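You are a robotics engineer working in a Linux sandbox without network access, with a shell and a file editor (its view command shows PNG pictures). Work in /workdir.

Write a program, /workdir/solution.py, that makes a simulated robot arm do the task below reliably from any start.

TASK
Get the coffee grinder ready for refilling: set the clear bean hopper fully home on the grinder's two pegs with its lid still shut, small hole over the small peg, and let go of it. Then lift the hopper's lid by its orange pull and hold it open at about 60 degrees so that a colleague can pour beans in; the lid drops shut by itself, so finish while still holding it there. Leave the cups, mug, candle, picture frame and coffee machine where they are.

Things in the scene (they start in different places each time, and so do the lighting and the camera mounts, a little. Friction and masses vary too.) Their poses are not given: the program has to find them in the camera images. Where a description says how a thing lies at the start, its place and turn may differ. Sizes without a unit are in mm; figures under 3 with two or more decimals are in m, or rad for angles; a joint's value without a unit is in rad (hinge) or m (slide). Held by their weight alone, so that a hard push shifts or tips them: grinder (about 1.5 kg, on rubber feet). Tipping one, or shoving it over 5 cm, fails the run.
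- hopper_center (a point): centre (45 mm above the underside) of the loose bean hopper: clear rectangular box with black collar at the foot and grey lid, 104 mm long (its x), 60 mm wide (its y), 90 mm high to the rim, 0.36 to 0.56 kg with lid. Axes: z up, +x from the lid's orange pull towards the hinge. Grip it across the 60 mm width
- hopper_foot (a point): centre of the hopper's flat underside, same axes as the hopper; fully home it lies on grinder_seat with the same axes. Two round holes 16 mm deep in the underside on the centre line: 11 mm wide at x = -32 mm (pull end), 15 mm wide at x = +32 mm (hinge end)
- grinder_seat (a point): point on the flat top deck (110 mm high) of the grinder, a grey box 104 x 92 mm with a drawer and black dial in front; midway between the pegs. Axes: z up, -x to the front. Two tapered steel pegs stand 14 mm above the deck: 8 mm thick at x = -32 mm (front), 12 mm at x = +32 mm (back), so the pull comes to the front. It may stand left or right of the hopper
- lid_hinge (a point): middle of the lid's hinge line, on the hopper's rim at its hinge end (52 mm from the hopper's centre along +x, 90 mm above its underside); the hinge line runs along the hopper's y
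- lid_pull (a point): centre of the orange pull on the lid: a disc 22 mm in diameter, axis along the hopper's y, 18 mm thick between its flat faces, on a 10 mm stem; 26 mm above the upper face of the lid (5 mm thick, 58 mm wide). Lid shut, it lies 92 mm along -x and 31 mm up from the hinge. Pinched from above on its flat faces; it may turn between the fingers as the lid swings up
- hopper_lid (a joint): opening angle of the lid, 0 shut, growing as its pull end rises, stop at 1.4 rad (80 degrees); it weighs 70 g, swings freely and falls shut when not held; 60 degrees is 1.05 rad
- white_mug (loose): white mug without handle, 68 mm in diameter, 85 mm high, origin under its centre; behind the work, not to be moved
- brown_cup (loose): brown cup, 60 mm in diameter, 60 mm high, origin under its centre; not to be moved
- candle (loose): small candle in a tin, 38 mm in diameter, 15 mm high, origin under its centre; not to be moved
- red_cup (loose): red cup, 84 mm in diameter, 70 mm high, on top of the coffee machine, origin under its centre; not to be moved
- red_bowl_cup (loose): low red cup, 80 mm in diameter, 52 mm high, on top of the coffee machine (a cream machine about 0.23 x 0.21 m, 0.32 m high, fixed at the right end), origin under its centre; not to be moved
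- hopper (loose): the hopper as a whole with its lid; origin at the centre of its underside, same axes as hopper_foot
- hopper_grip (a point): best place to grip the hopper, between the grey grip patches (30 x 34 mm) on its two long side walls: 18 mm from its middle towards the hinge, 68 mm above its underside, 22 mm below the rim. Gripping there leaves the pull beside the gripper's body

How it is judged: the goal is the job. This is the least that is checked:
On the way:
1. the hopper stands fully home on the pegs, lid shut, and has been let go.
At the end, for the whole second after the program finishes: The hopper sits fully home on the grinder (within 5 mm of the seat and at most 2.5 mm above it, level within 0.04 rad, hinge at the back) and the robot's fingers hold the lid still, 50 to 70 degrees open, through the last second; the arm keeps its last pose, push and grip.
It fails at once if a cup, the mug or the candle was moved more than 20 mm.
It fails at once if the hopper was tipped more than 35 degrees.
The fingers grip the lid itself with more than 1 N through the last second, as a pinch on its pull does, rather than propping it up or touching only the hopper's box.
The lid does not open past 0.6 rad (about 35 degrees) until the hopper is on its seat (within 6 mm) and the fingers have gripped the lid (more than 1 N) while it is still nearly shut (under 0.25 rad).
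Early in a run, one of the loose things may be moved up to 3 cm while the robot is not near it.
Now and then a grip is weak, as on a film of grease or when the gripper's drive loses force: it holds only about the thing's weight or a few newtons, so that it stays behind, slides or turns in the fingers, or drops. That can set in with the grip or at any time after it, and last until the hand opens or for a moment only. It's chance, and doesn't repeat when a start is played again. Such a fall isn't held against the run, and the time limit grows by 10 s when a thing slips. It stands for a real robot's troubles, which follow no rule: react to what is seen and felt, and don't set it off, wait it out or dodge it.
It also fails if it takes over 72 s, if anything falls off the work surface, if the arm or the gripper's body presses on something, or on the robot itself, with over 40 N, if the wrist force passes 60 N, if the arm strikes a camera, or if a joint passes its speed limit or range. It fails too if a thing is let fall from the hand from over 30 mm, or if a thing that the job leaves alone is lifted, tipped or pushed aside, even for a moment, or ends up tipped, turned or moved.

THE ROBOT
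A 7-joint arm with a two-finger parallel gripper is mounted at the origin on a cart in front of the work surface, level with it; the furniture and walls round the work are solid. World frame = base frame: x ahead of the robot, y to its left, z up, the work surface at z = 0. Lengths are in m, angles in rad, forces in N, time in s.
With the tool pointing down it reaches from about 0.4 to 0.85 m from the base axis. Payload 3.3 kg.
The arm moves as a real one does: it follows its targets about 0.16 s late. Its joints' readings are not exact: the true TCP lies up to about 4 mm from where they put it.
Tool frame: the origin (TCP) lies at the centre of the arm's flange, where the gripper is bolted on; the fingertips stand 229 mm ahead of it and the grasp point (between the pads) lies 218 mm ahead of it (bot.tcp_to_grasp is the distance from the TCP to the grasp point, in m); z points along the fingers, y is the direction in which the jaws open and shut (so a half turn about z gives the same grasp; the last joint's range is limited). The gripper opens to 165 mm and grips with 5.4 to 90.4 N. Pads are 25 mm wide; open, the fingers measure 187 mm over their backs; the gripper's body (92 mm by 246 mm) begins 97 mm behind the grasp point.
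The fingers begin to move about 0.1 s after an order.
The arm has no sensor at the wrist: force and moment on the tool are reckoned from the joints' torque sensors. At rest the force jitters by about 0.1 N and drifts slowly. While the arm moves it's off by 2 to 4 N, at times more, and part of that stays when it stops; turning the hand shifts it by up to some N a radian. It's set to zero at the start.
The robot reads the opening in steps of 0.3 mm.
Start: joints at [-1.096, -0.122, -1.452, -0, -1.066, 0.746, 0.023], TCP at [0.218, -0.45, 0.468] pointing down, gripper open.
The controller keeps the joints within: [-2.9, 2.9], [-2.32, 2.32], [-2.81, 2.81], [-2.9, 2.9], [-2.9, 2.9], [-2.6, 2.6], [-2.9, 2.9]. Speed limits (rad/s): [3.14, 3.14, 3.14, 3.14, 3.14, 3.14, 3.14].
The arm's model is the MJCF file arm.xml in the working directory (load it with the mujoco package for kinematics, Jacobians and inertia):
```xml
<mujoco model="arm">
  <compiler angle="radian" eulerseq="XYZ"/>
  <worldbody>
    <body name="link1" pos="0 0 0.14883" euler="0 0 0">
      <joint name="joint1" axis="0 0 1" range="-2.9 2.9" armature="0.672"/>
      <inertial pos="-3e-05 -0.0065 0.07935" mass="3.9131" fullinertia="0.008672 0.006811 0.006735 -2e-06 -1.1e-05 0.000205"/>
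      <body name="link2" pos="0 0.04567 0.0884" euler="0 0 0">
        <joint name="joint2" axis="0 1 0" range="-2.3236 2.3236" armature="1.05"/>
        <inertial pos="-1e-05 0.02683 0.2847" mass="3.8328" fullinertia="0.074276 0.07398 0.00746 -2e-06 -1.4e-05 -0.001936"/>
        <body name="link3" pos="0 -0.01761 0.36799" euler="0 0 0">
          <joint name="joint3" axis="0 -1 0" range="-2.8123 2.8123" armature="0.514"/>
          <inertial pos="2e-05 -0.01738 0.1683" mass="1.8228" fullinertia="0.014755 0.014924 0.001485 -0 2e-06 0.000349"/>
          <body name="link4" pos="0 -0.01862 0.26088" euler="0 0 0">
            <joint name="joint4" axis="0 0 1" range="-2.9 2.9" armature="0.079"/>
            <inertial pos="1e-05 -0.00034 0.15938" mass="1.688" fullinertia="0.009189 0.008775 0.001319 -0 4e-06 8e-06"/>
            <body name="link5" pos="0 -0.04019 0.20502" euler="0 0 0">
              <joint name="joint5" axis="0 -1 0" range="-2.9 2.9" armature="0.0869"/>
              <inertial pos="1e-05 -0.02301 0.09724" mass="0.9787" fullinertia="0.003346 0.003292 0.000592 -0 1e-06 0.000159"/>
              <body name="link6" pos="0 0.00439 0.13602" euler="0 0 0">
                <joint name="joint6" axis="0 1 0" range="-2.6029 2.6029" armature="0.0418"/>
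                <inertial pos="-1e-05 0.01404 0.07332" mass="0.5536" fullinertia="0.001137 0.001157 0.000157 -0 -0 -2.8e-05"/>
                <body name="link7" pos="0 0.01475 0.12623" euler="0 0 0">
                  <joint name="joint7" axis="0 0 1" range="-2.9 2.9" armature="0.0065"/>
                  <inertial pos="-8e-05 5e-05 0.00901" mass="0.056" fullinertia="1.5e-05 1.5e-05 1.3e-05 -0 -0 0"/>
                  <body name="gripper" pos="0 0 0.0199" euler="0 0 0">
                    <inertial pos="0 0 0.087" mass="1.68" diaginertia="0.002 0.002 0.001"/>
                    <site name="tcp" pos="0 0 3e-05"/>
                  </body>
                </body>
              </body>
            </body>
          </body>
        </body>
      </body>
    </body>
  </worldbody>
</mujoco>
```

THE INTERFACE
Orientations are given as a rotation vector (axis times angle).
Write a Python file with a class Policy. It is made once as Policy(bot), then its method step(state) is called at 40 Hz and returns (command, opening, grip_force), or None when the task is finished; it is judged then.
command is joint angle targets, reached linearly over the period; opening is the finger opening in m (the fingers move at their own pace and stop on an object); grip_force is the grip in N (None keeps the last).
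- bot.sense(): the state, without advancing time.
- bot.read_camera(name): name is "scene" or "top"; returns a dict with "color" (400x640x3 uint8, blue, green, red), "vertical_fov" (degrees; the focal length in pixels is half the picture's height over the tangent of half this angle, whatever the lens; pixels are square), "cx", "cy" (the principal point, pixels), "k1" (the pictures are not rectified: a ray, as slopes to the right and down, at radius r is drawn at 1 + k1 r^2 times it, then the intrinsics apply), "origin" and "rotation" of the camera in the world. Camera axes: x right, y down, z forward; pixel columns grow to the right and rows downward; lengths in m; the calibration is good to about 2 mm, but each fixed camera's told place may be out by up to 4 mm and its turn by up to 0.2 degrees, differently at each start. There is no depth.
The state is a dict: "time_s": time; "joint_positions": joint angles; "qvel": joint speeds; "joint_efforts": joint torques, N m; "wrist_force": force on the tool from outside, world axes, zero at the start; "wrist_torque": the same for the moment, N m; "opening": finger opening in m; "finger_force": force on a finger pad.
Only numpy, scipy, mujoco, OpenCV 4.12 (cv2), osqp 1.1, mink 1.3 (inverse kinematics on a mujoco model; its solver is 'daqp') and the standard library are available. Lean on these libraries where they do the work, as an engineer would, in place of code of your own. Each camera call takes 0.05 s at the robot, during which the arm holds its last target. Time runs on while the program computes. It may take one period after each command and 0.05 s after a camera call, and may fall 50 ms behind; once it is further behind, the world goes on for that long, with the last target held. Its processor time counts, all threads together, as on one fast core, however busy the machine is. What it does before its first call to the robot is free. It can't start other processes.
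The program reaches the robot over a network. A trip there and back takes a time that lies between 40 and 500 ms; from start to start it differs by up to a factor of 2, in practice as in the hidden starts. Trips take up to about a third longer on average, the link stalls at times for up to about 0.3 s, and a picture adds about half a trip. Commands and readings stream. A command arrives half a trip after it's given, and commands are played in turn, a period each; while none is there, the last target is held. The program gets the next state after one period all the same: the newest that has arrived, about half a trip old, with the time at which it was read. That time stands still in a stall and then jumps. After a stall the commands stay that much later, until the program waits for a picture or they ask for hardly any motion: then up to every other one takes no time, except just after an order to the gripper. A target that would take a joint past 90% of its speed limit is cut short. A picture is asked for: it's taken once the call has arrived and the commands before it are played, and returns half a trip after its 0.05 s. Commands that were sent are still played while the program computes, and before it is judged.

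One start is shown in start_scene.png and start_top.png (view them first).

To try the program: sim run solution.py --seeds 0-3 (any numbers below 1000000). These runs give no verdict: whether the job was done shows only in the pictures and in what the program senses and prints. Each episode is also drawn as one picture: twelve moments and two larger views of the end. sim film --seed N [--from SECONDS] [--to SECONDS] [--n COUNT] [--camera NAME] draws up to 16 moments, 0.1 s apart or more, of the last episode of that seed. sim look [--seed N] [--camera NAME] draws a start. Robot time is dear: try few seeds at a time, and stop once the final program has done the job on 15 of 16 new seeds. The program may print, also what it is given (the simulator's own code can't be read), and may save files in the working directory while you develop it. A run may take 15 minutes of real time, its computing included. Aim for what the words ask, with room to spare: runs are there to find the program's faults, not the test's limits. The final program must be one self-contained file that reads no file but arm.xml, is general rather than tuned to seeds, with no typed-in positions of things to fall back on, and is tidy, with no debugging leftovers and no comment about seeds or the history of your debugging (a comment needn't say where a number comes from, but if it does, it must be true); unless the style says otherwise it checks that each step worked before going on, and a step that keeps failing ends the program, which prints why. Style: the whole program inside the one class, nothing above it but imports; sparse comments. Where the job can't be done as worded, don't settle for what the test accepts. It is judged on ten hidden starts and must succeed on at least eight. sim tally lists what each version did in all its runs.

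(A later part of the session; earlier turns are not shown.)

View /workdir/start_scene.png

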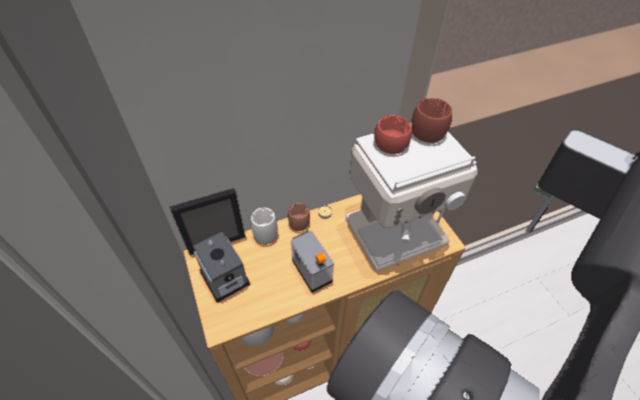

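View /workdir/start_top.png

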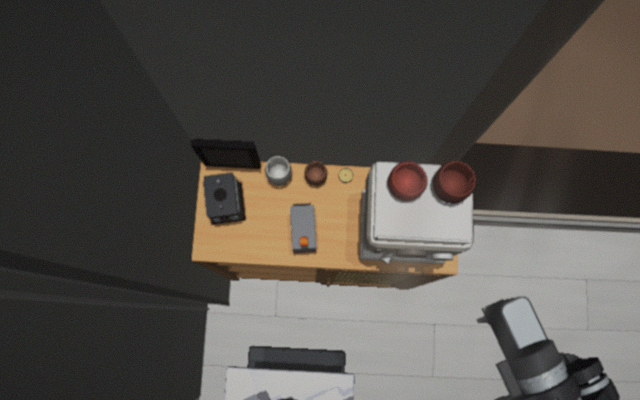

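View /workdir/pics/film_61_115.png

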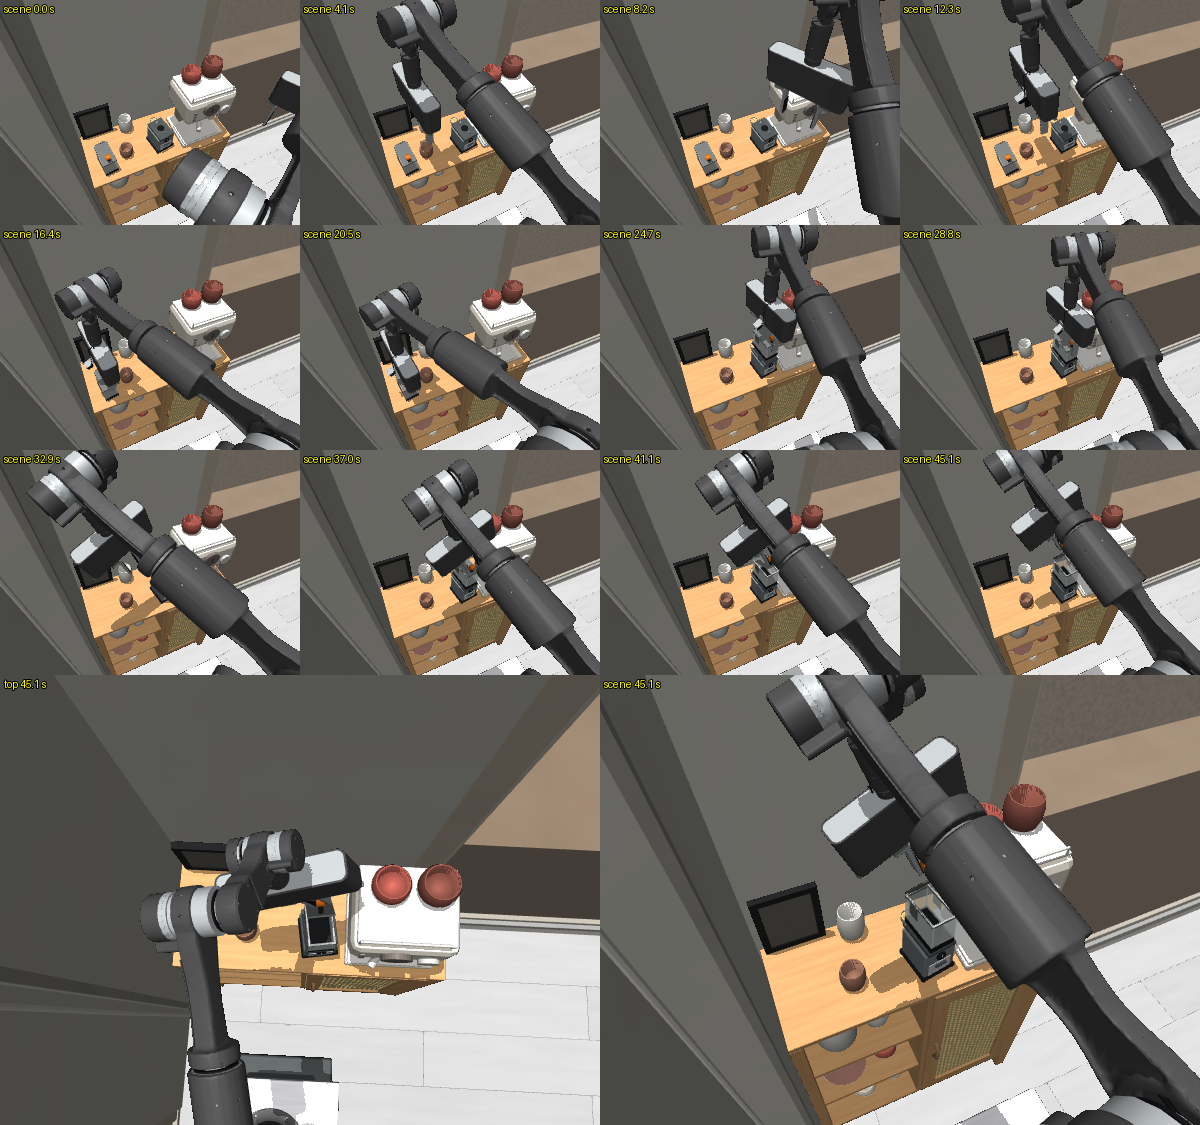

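```bash
cd /workdir && sim run solution.py --seeds 200-203
```

```text
seed 200: ran (41.08 s, 0.45 s of it while the program computed)
  peaks (forces smoothed over 0.04 s; joint_speed as a share of its limit): {'wrist_N': 13.67, 'joint_speed': 0.68}
  printed:
    Trying again: the hopper has moved
    The hopper is home and its lid is held open.
seed 201: ran (42.53 s, 0.59 s of it while the program computed)
  peaks (forces smoothed over 0.04 s; joint_speed as a share of its limit): {'wrist_N': 12.46, 'joint_speed': 0.75}
  printed:
    Trying again: the hopper has moved
    The hopper is home and its lid is held open.
seed 202: ran (40.54 s, 0.57 s of it while the program computed)
  peaks (forces smoothed over 0.04 s; joint_speed as a share of its limit): {'wrist_N': 11.27, 'joint_speed': 0.57}
  printed:
    Trying again: the grinder has moved
    The hopper is home and its lid is held open.
seed 203: ran (40.34 s, 0.62 s of it while the program computed)
  peaks (forces smoothed over 0.04 s; joint_speed as a share of its limit): {'wrist_N': 11.66, 'joint_speed': 0.67}
  printed:
    Trying again: the hopper has moved
    The hopper is home and its lid is held open.
seed 200 drawn, picture: /workdir/pics/film_65_200.png
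seed 201 drawn, picture: /workdir/pics/film_65_201.png
seed 202 drawn, picture: /workdir/pics/film_65_202.png
seed 203 drawn, picture: /workdir/pics/film_65_203.png
4 run
```

View /workdir/pics/film_65_200.png

```bash
cd /workdir && cat > ends.py <<'E'
import sys,glob,cv2,numpy as np
rows=[]
for s in sys.argv[1:]:
    f=sorted(glob.glob(f'pics/film_*_{s}.png'),key=lambda p:int(p.split('_')[1]))[-1]
    im=cv2.imread(f); b=im[675:]
    t=cv2.resize(b[140:320,150:400],None,fx=2,fy=2,interpolation=cv2.INTER_CUBIC)
    c=cv2.resize(b[160:340,740:1000],None,fx=2,fy=2,interpolation=cv2.INTER_CUBIC)
    z=cv2.resize(im[85:175,70:200],None,fx=4,fy=4,interpolation=cv2.INTER_CUBIC)
    r=np.hstack([z,t,c]); cv2.putText(r,s,(5,25),0,0.9,(0,255,255),2); rows.append(r)
cv2.imwrite('ends.png',np.vstack(rows))
E
python ends.py 200 201 202 203
```

View /workdir/ends.png

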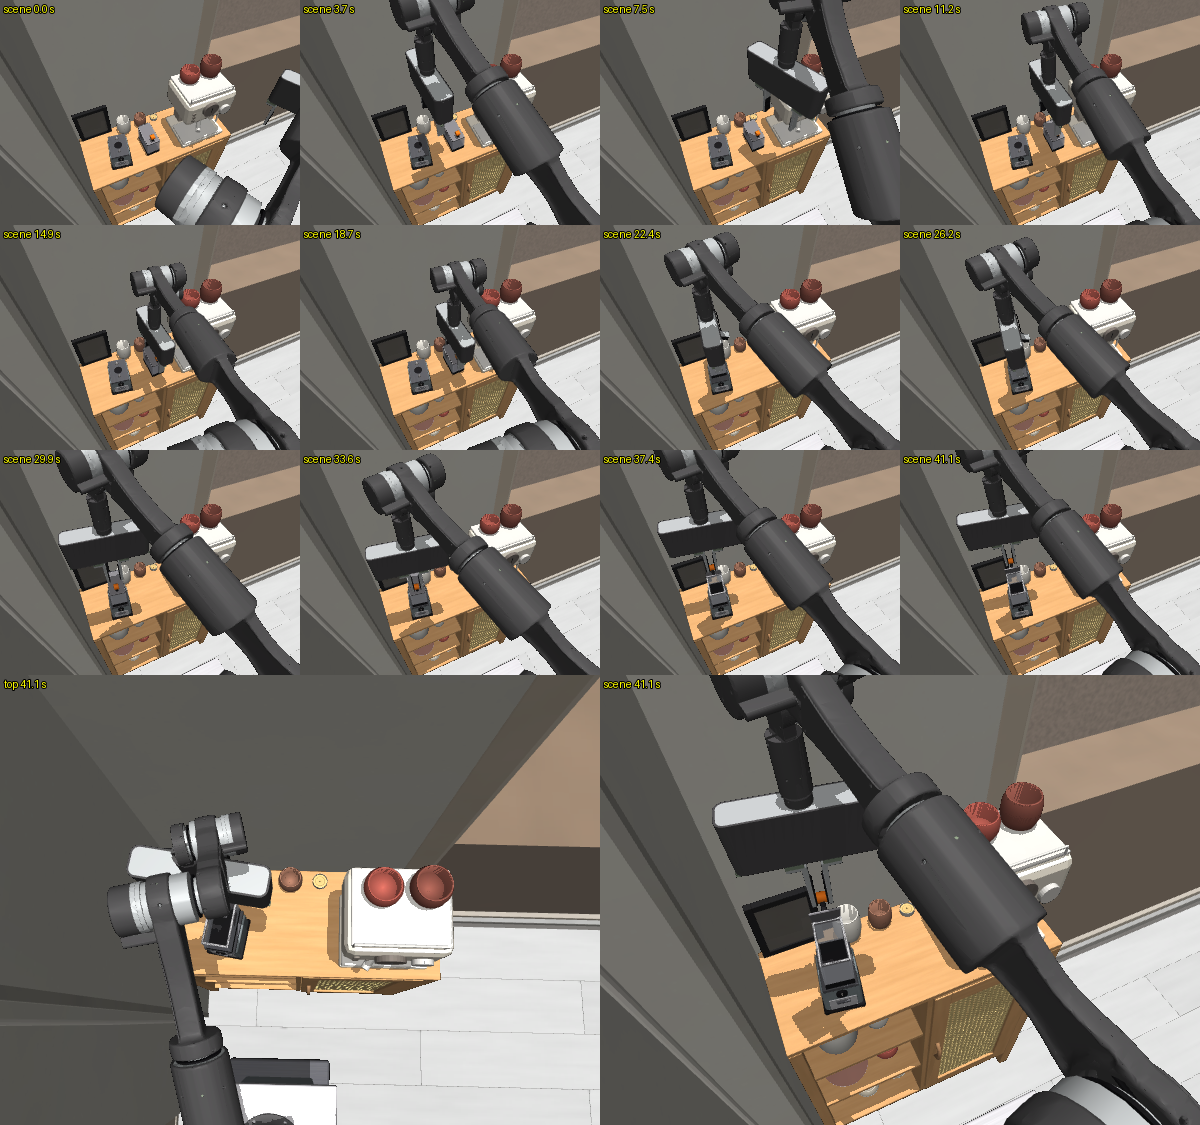

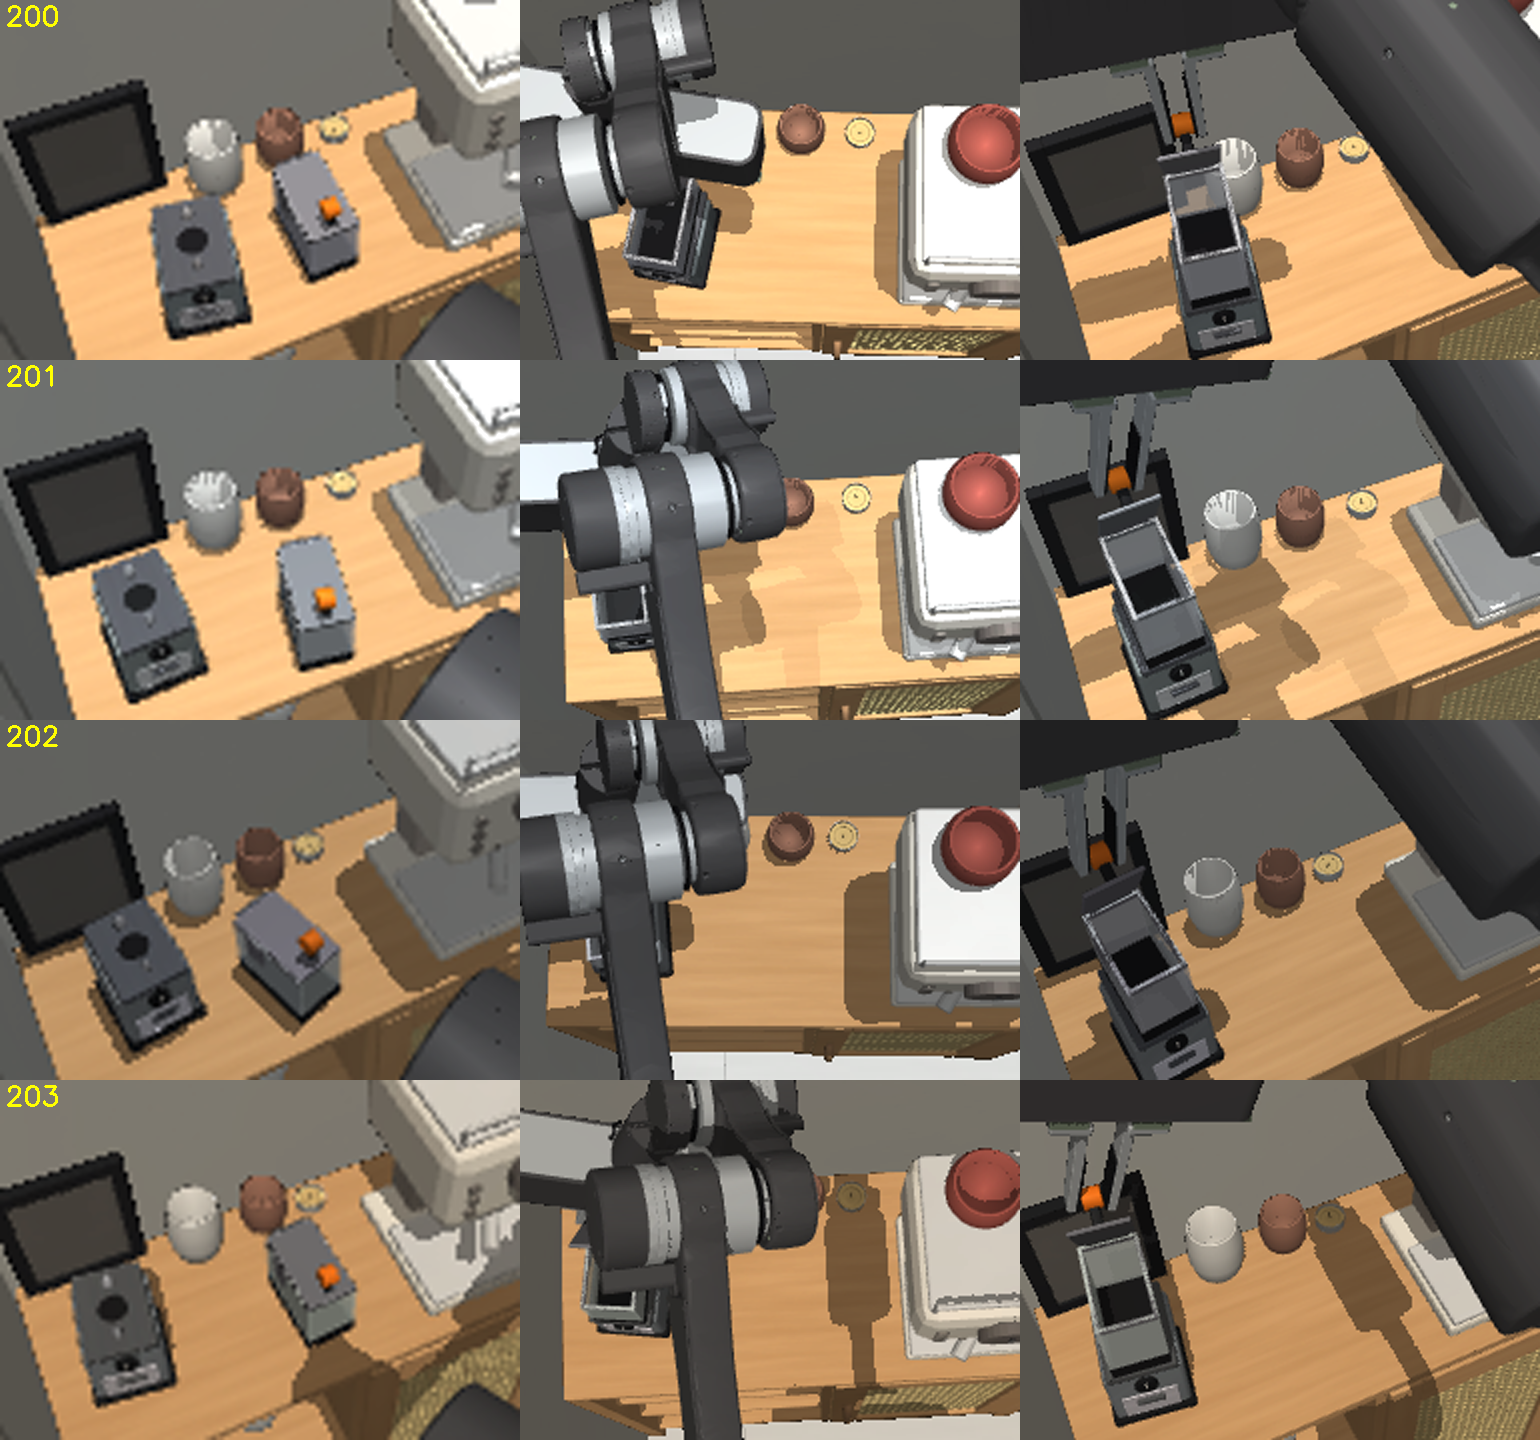

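```bash
cd /workdir && sim run solution.py --seeds 204-207 && python ends.py 204 205 206 207
```

View /workdir/ends.png

```text
seed 204: ran (42.8 s, 0.57 s of it while the program computed)
  peaks (forces smoothed over 0.04 s; joint_speed as a share of its limit): {'wrist_N': 13.22, 'joint_speed': 0.73}
  printed:
    Trying again: the hopper has moved
    The hopper is home and its lid is held open.
seed 205: ran (43.68 s, 0.84 s of it while the program computed)
  peaks (forces smoothed over 0.04 s; joint_speed as a share of its limit): {'wrist_N': 12.22, 'joint_speed': 0.75}
  printed:
    Trying again: the grinder has moved
    The hopper is home and its lid is held open.
seed 206: ran (34.58 s, 0.26 s of it while the program computed)
  peaks (forces smoothed over 0.04 s; joint_speed as a share of its limit): {'wrist_N': 10.54, 'joint_speed': 0.64}
  printed:
    The hopper is home and its lid is held open.
seed 207: ran (43.23 s, 0.68 s of it while the program computed)
  peaks (forces smoothed over 0.04 s; joint_speed as a share of its limit): {'wrist_N': 10.6, 'joint_speed': 0.77}
  printed:
    Trying again: the hopper has moved
    The hopper is home and its lid is held open.
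seed 204 drawn, picture: /workdir/pics/film_69_204.png
seed 205 drawn, picture: /workdir/pics/film_69_205.png
seed 206 drawn, picture: /workdir/pics/film_69_206.png
seed 207 drawn, picture: /workdir/pics/film_69_207.png
4 run
```

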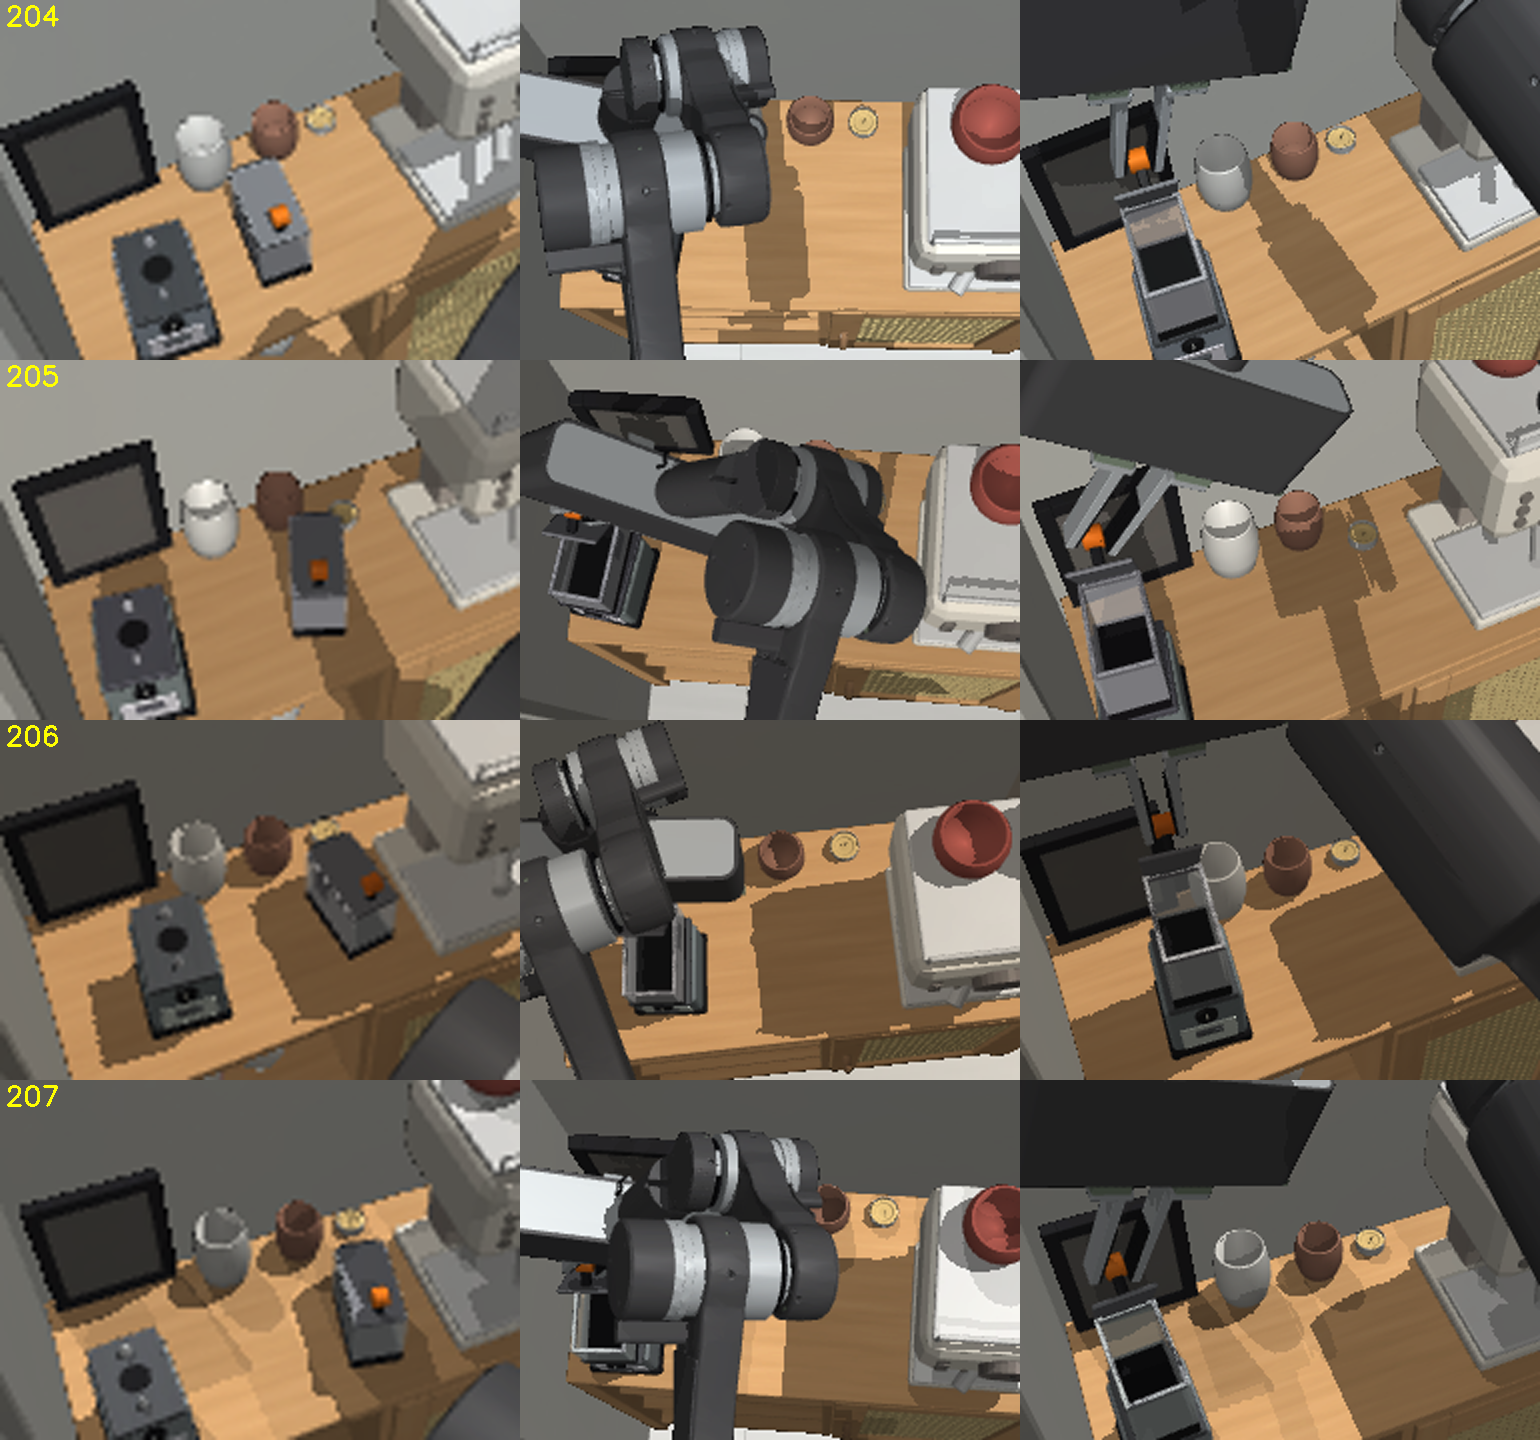

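```bash
cd /workdir && sim run solution.py --seeds 208-211 && python ends.py 208 209 210 211
```

View /workdir/ends.png

```text
seed 208: ran (63.78 s, 0.92 s of it while the program computed)
  peaks (forces smoothed over 0.04 s; joint_speed as a share of its limit): {'wrist_N': 15.78, 'joint_speed': 0.69}
  printed:
    Trying again: the grinder has moved
    The hopper is home and its lid is held open.
seed 209: ran (40.64 s, 0.46 s of it while the program computed)
  peaks (forces smoothed over 0.04 s; joint_speed as a share of its limit): {'wrist_N': 12.36, 'joint_speed': 0.72}
  printed:
    Trying again: the hopper has moved
    The hopper is home and its lid is held open.
seed 210: ran (42.88 s, 0.53 s of it while the program computed)
  peaks (forces smoothed over 0.04 s; joint_speed as a share of its limit): {'wrist_N': 12.29, 'joint_speed': 0.75}
  printed:
    Trying again: the hopper has moved
    The hopper is home and its lid is held open.
seed 211: ran (41.7 s, 0.62 s of it while the program computed)
  peaks (forces smoothed over 0.04 s; joint_speed as a share of its limit): {'wrist_N': 12.22, 'joint_speed': 0.7}
  printed:
    Trying again: the grinder has moved
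    The hopper is home and its lid is held open.
seed 208 drawn, picture: /workdir/pics/film_73_208.png
seed 209 drawn, picture: /workdir/pics/film_73_209.png
seed 210 drawn, picture: /workdir/pics/film_73_210.png
seed 211 drawn, picture: /workdir/pics/film_73_211.png
4 run
```

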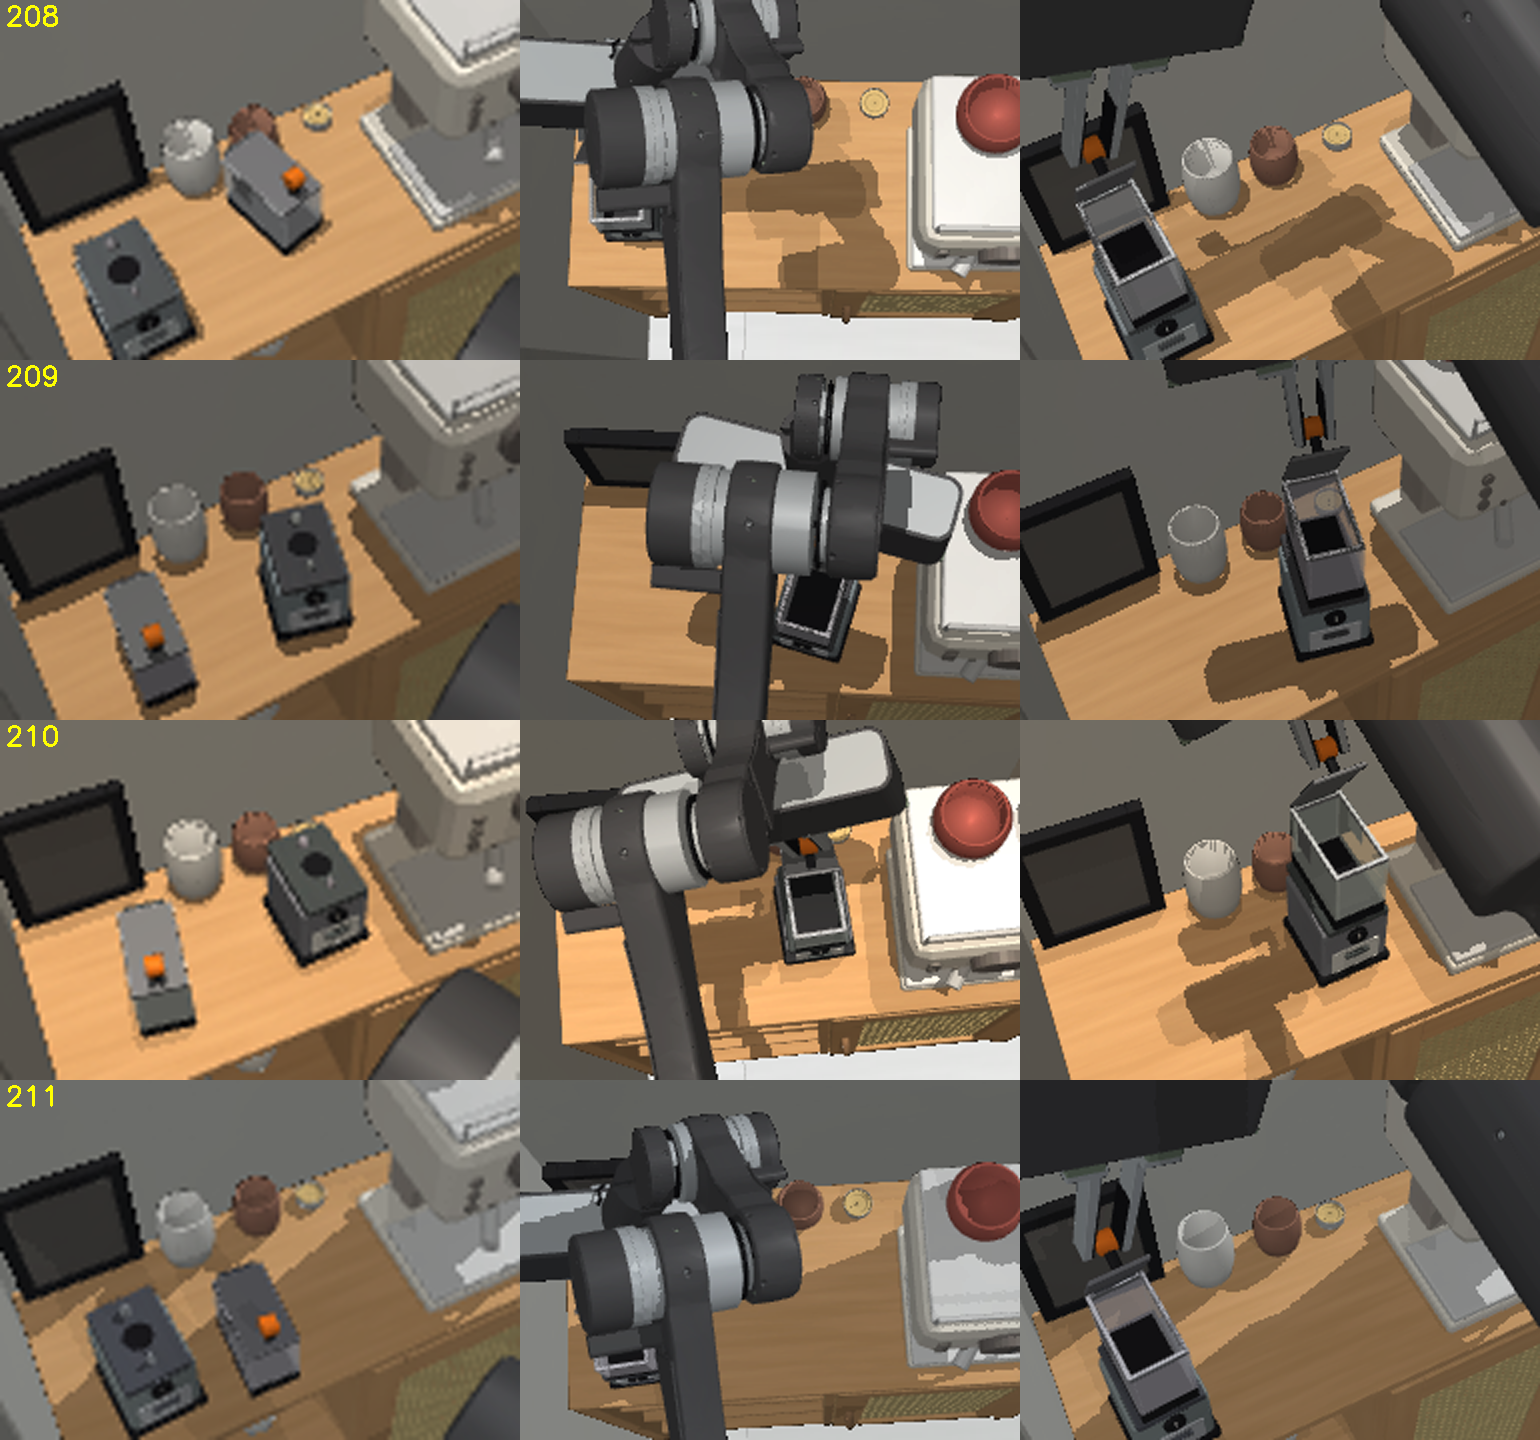

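View /workdir/pics/film_73_208.png

```bash
cd /workdir && sim run solution.py --seeds 212-215 && python ends.py 212 213 214 215; sim tally | tail -3
```

View /workdir/ends.png

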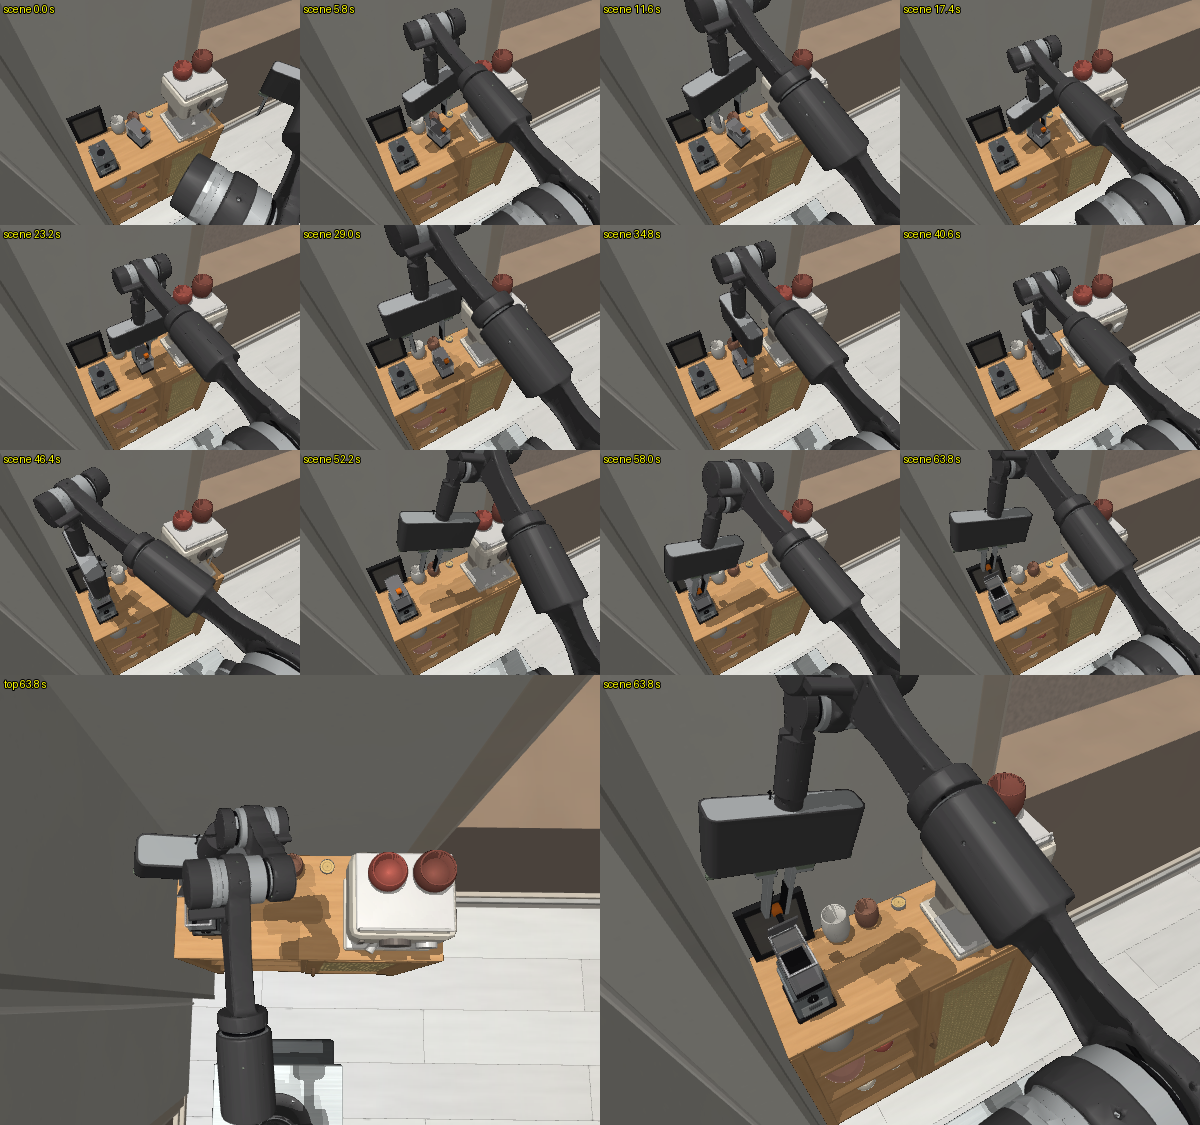

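```text
seed 212: ran (43.72 s, 0.44 s of it while the program computed)
  peaks (forces smoothed over 0.04 s; joint_speed as a share of its limit): {'wrist_N': 12.87, 'joint_speed': 0.69}
  printed:
    Trying again: the grinder has moved
    The hopper is home and its lid is held open.
seed 213: ran (56.38 s, 0.8 s of it while the program computed)
  peaks (forces smoothed over 0.04 s; joint_speed as a share of its limit): {'wrist_N': 10.42, 'joint_speed': 0.77}
  printed:
    Trying again: the grinder has moved
    The hopper is home and its lid is held open.
seed 214: ran (42.74 s, 0.55 s of it while the program computed)
  peaks (forces smoothed over 0.04 s; joint_speed as a share of its limit): {'wrist_N': 12.53, 'joint_speed': 0.78}
  printed:
    Trying again: the hopper has moved
    The hopper is home and its lid is held open.
seed 215: ran (41.62 s, 0.62 s of it while the program computed)
  peaks (forces smoothed over 0.04 s; joint_speed as a share of its limit): {'wrist_N': 12.13, 'joint_speed': 0.69}
  printed:
    Trying again: the hopper has moved
    The hopper is home and its lid is held open.
seed 212 drawn, picture: /workdir/pics/film_77_212.png
seed 213 drawn, picture: /workdir/pics/film_77_213.png
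seed 214 drawn, picture: /workdir/pics/film_77_214.png
seed 215 drawn, picture: /workdir/pics/film_77_215.png
4 run
version 17, dev.py: 6 runs, on seeds 110-115; peak wrist force 31 N, highest fall 0 mm, largest shift of a thing to be left alone 0 mm
version 18, dev.py: 3 runs, on seeds 110,112,115; peak wrist force 14 N, highest fall 0 mm, largest shift of a thing to be left alone 0 mm
version 19, solution.py as it stands: 17 runs, on seeds 115,200-215; peak wrist force 16 N, highest fall 0 mm, largest shift of a thing to be left alone 0 mm
```

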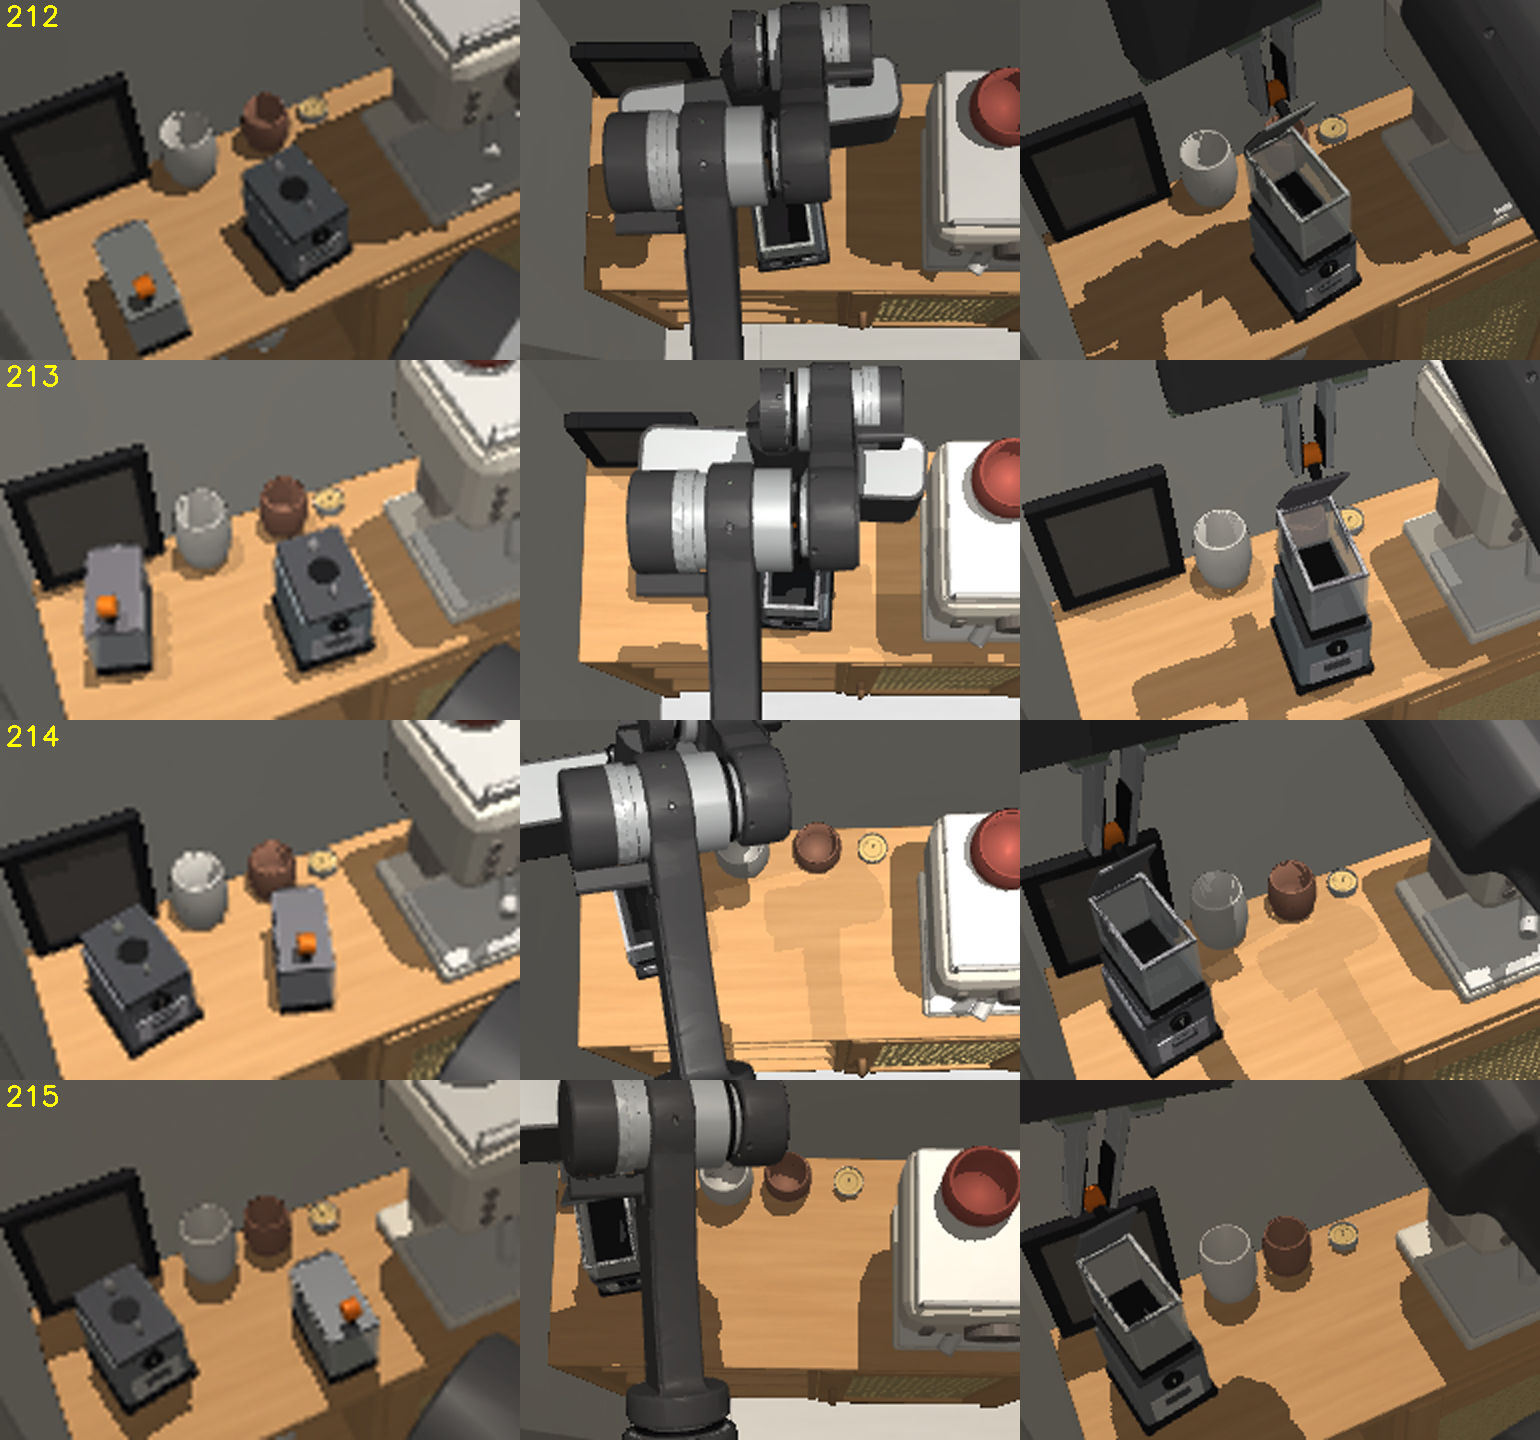

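View /workdir/pics/film_77_213.png

```bash
cd /workdir && grep -n "#\|print\|open(" solution.py; sim tally | tail -1
```

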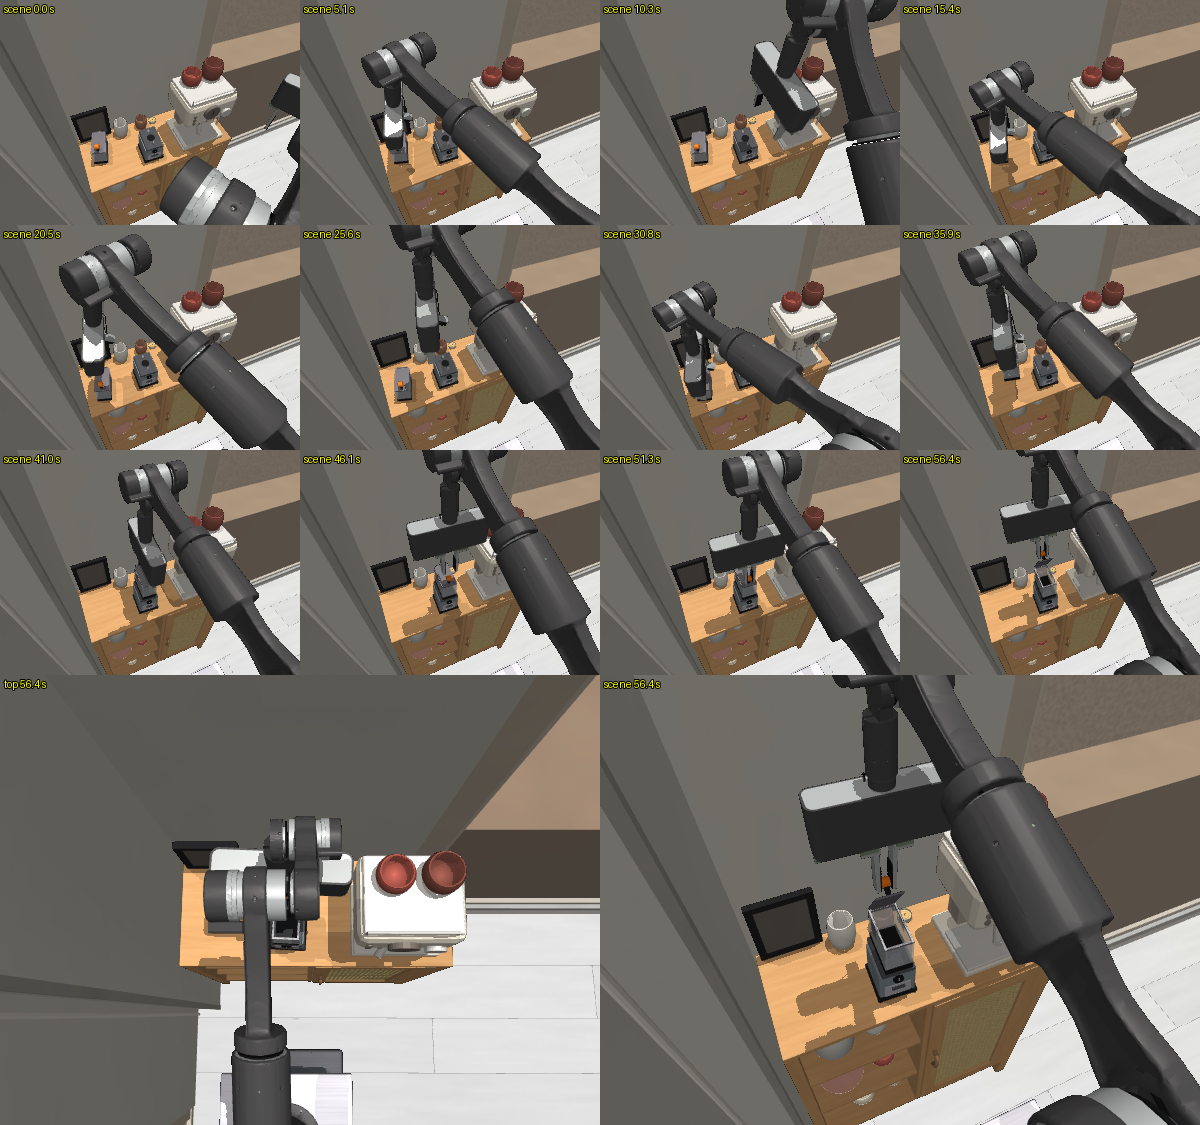

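```text
23:    COUNTER = (0.41, 0.685, -0.154, 0.278)  # area searched: x from, x to, y from, y to
39:    SPARE = 0.022  # extra opening while the fingers go down round the hopper
42:    # Boxes are (low corner, high corner). The fixed surroundings, in the world frame:
44:        [[0.300, 0.278, 0.0], [0.800, 0.400, 1.200]],    # side wall
45:        [[0.699, -0.500, 0.0], [0.800, 0.400, 1.200]],   # back wall
46:        [[0.425, -0.384, 0.0], [0.635, -0.154, 0.320]],  # coffee machine
47:        [[0.515, -0.384, 0.0], [0.635, -0.175, 0.370]],  # room for the cups on it
48:        [[0.661, 0.110, 0.0], [0.699, 0.263, 0.183]],    # picture frame
50:    # The things and the parts of the hand, each in its own frame:
79:        self.scene_offset = np.zeros(3)  # half the disagreement between the two cameras
80:        self.arm_offset = np.zeros(3)  # arm against cameras, learnt by touch
91:            print("Giving up:", why)
95:    # Geometry
133:    # Vision
345:    # Planning
448:    # Motion
558:        # Aiming only just inside the width keeps the fingers from snapping shut on the pull if the hopper slides out.
581:            # The target never runs far ahead of the arm, which bounds the push when the link stalls.
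588:    # The job
648:        # A large error means that the hopper hangs low or askew in the fingers rather than off to one side.
681:        # Check the grip just off the ground, where a slip does no harm.
727:                # The hand keeps its attitude, so the pull turns between the lightly closed pads.
734:            print("Trying again: no steady hold on the pull")
756:                    print("The hopper is home and its lid is held open.")
761:                print("Trying again:", why)
version 19, solution.py as it stands: 17 runs, on seeds 115,200-215; peak wrist force 16 N, highest fall 0 mm, largest shift of a thing to be left alone 0 mm
```

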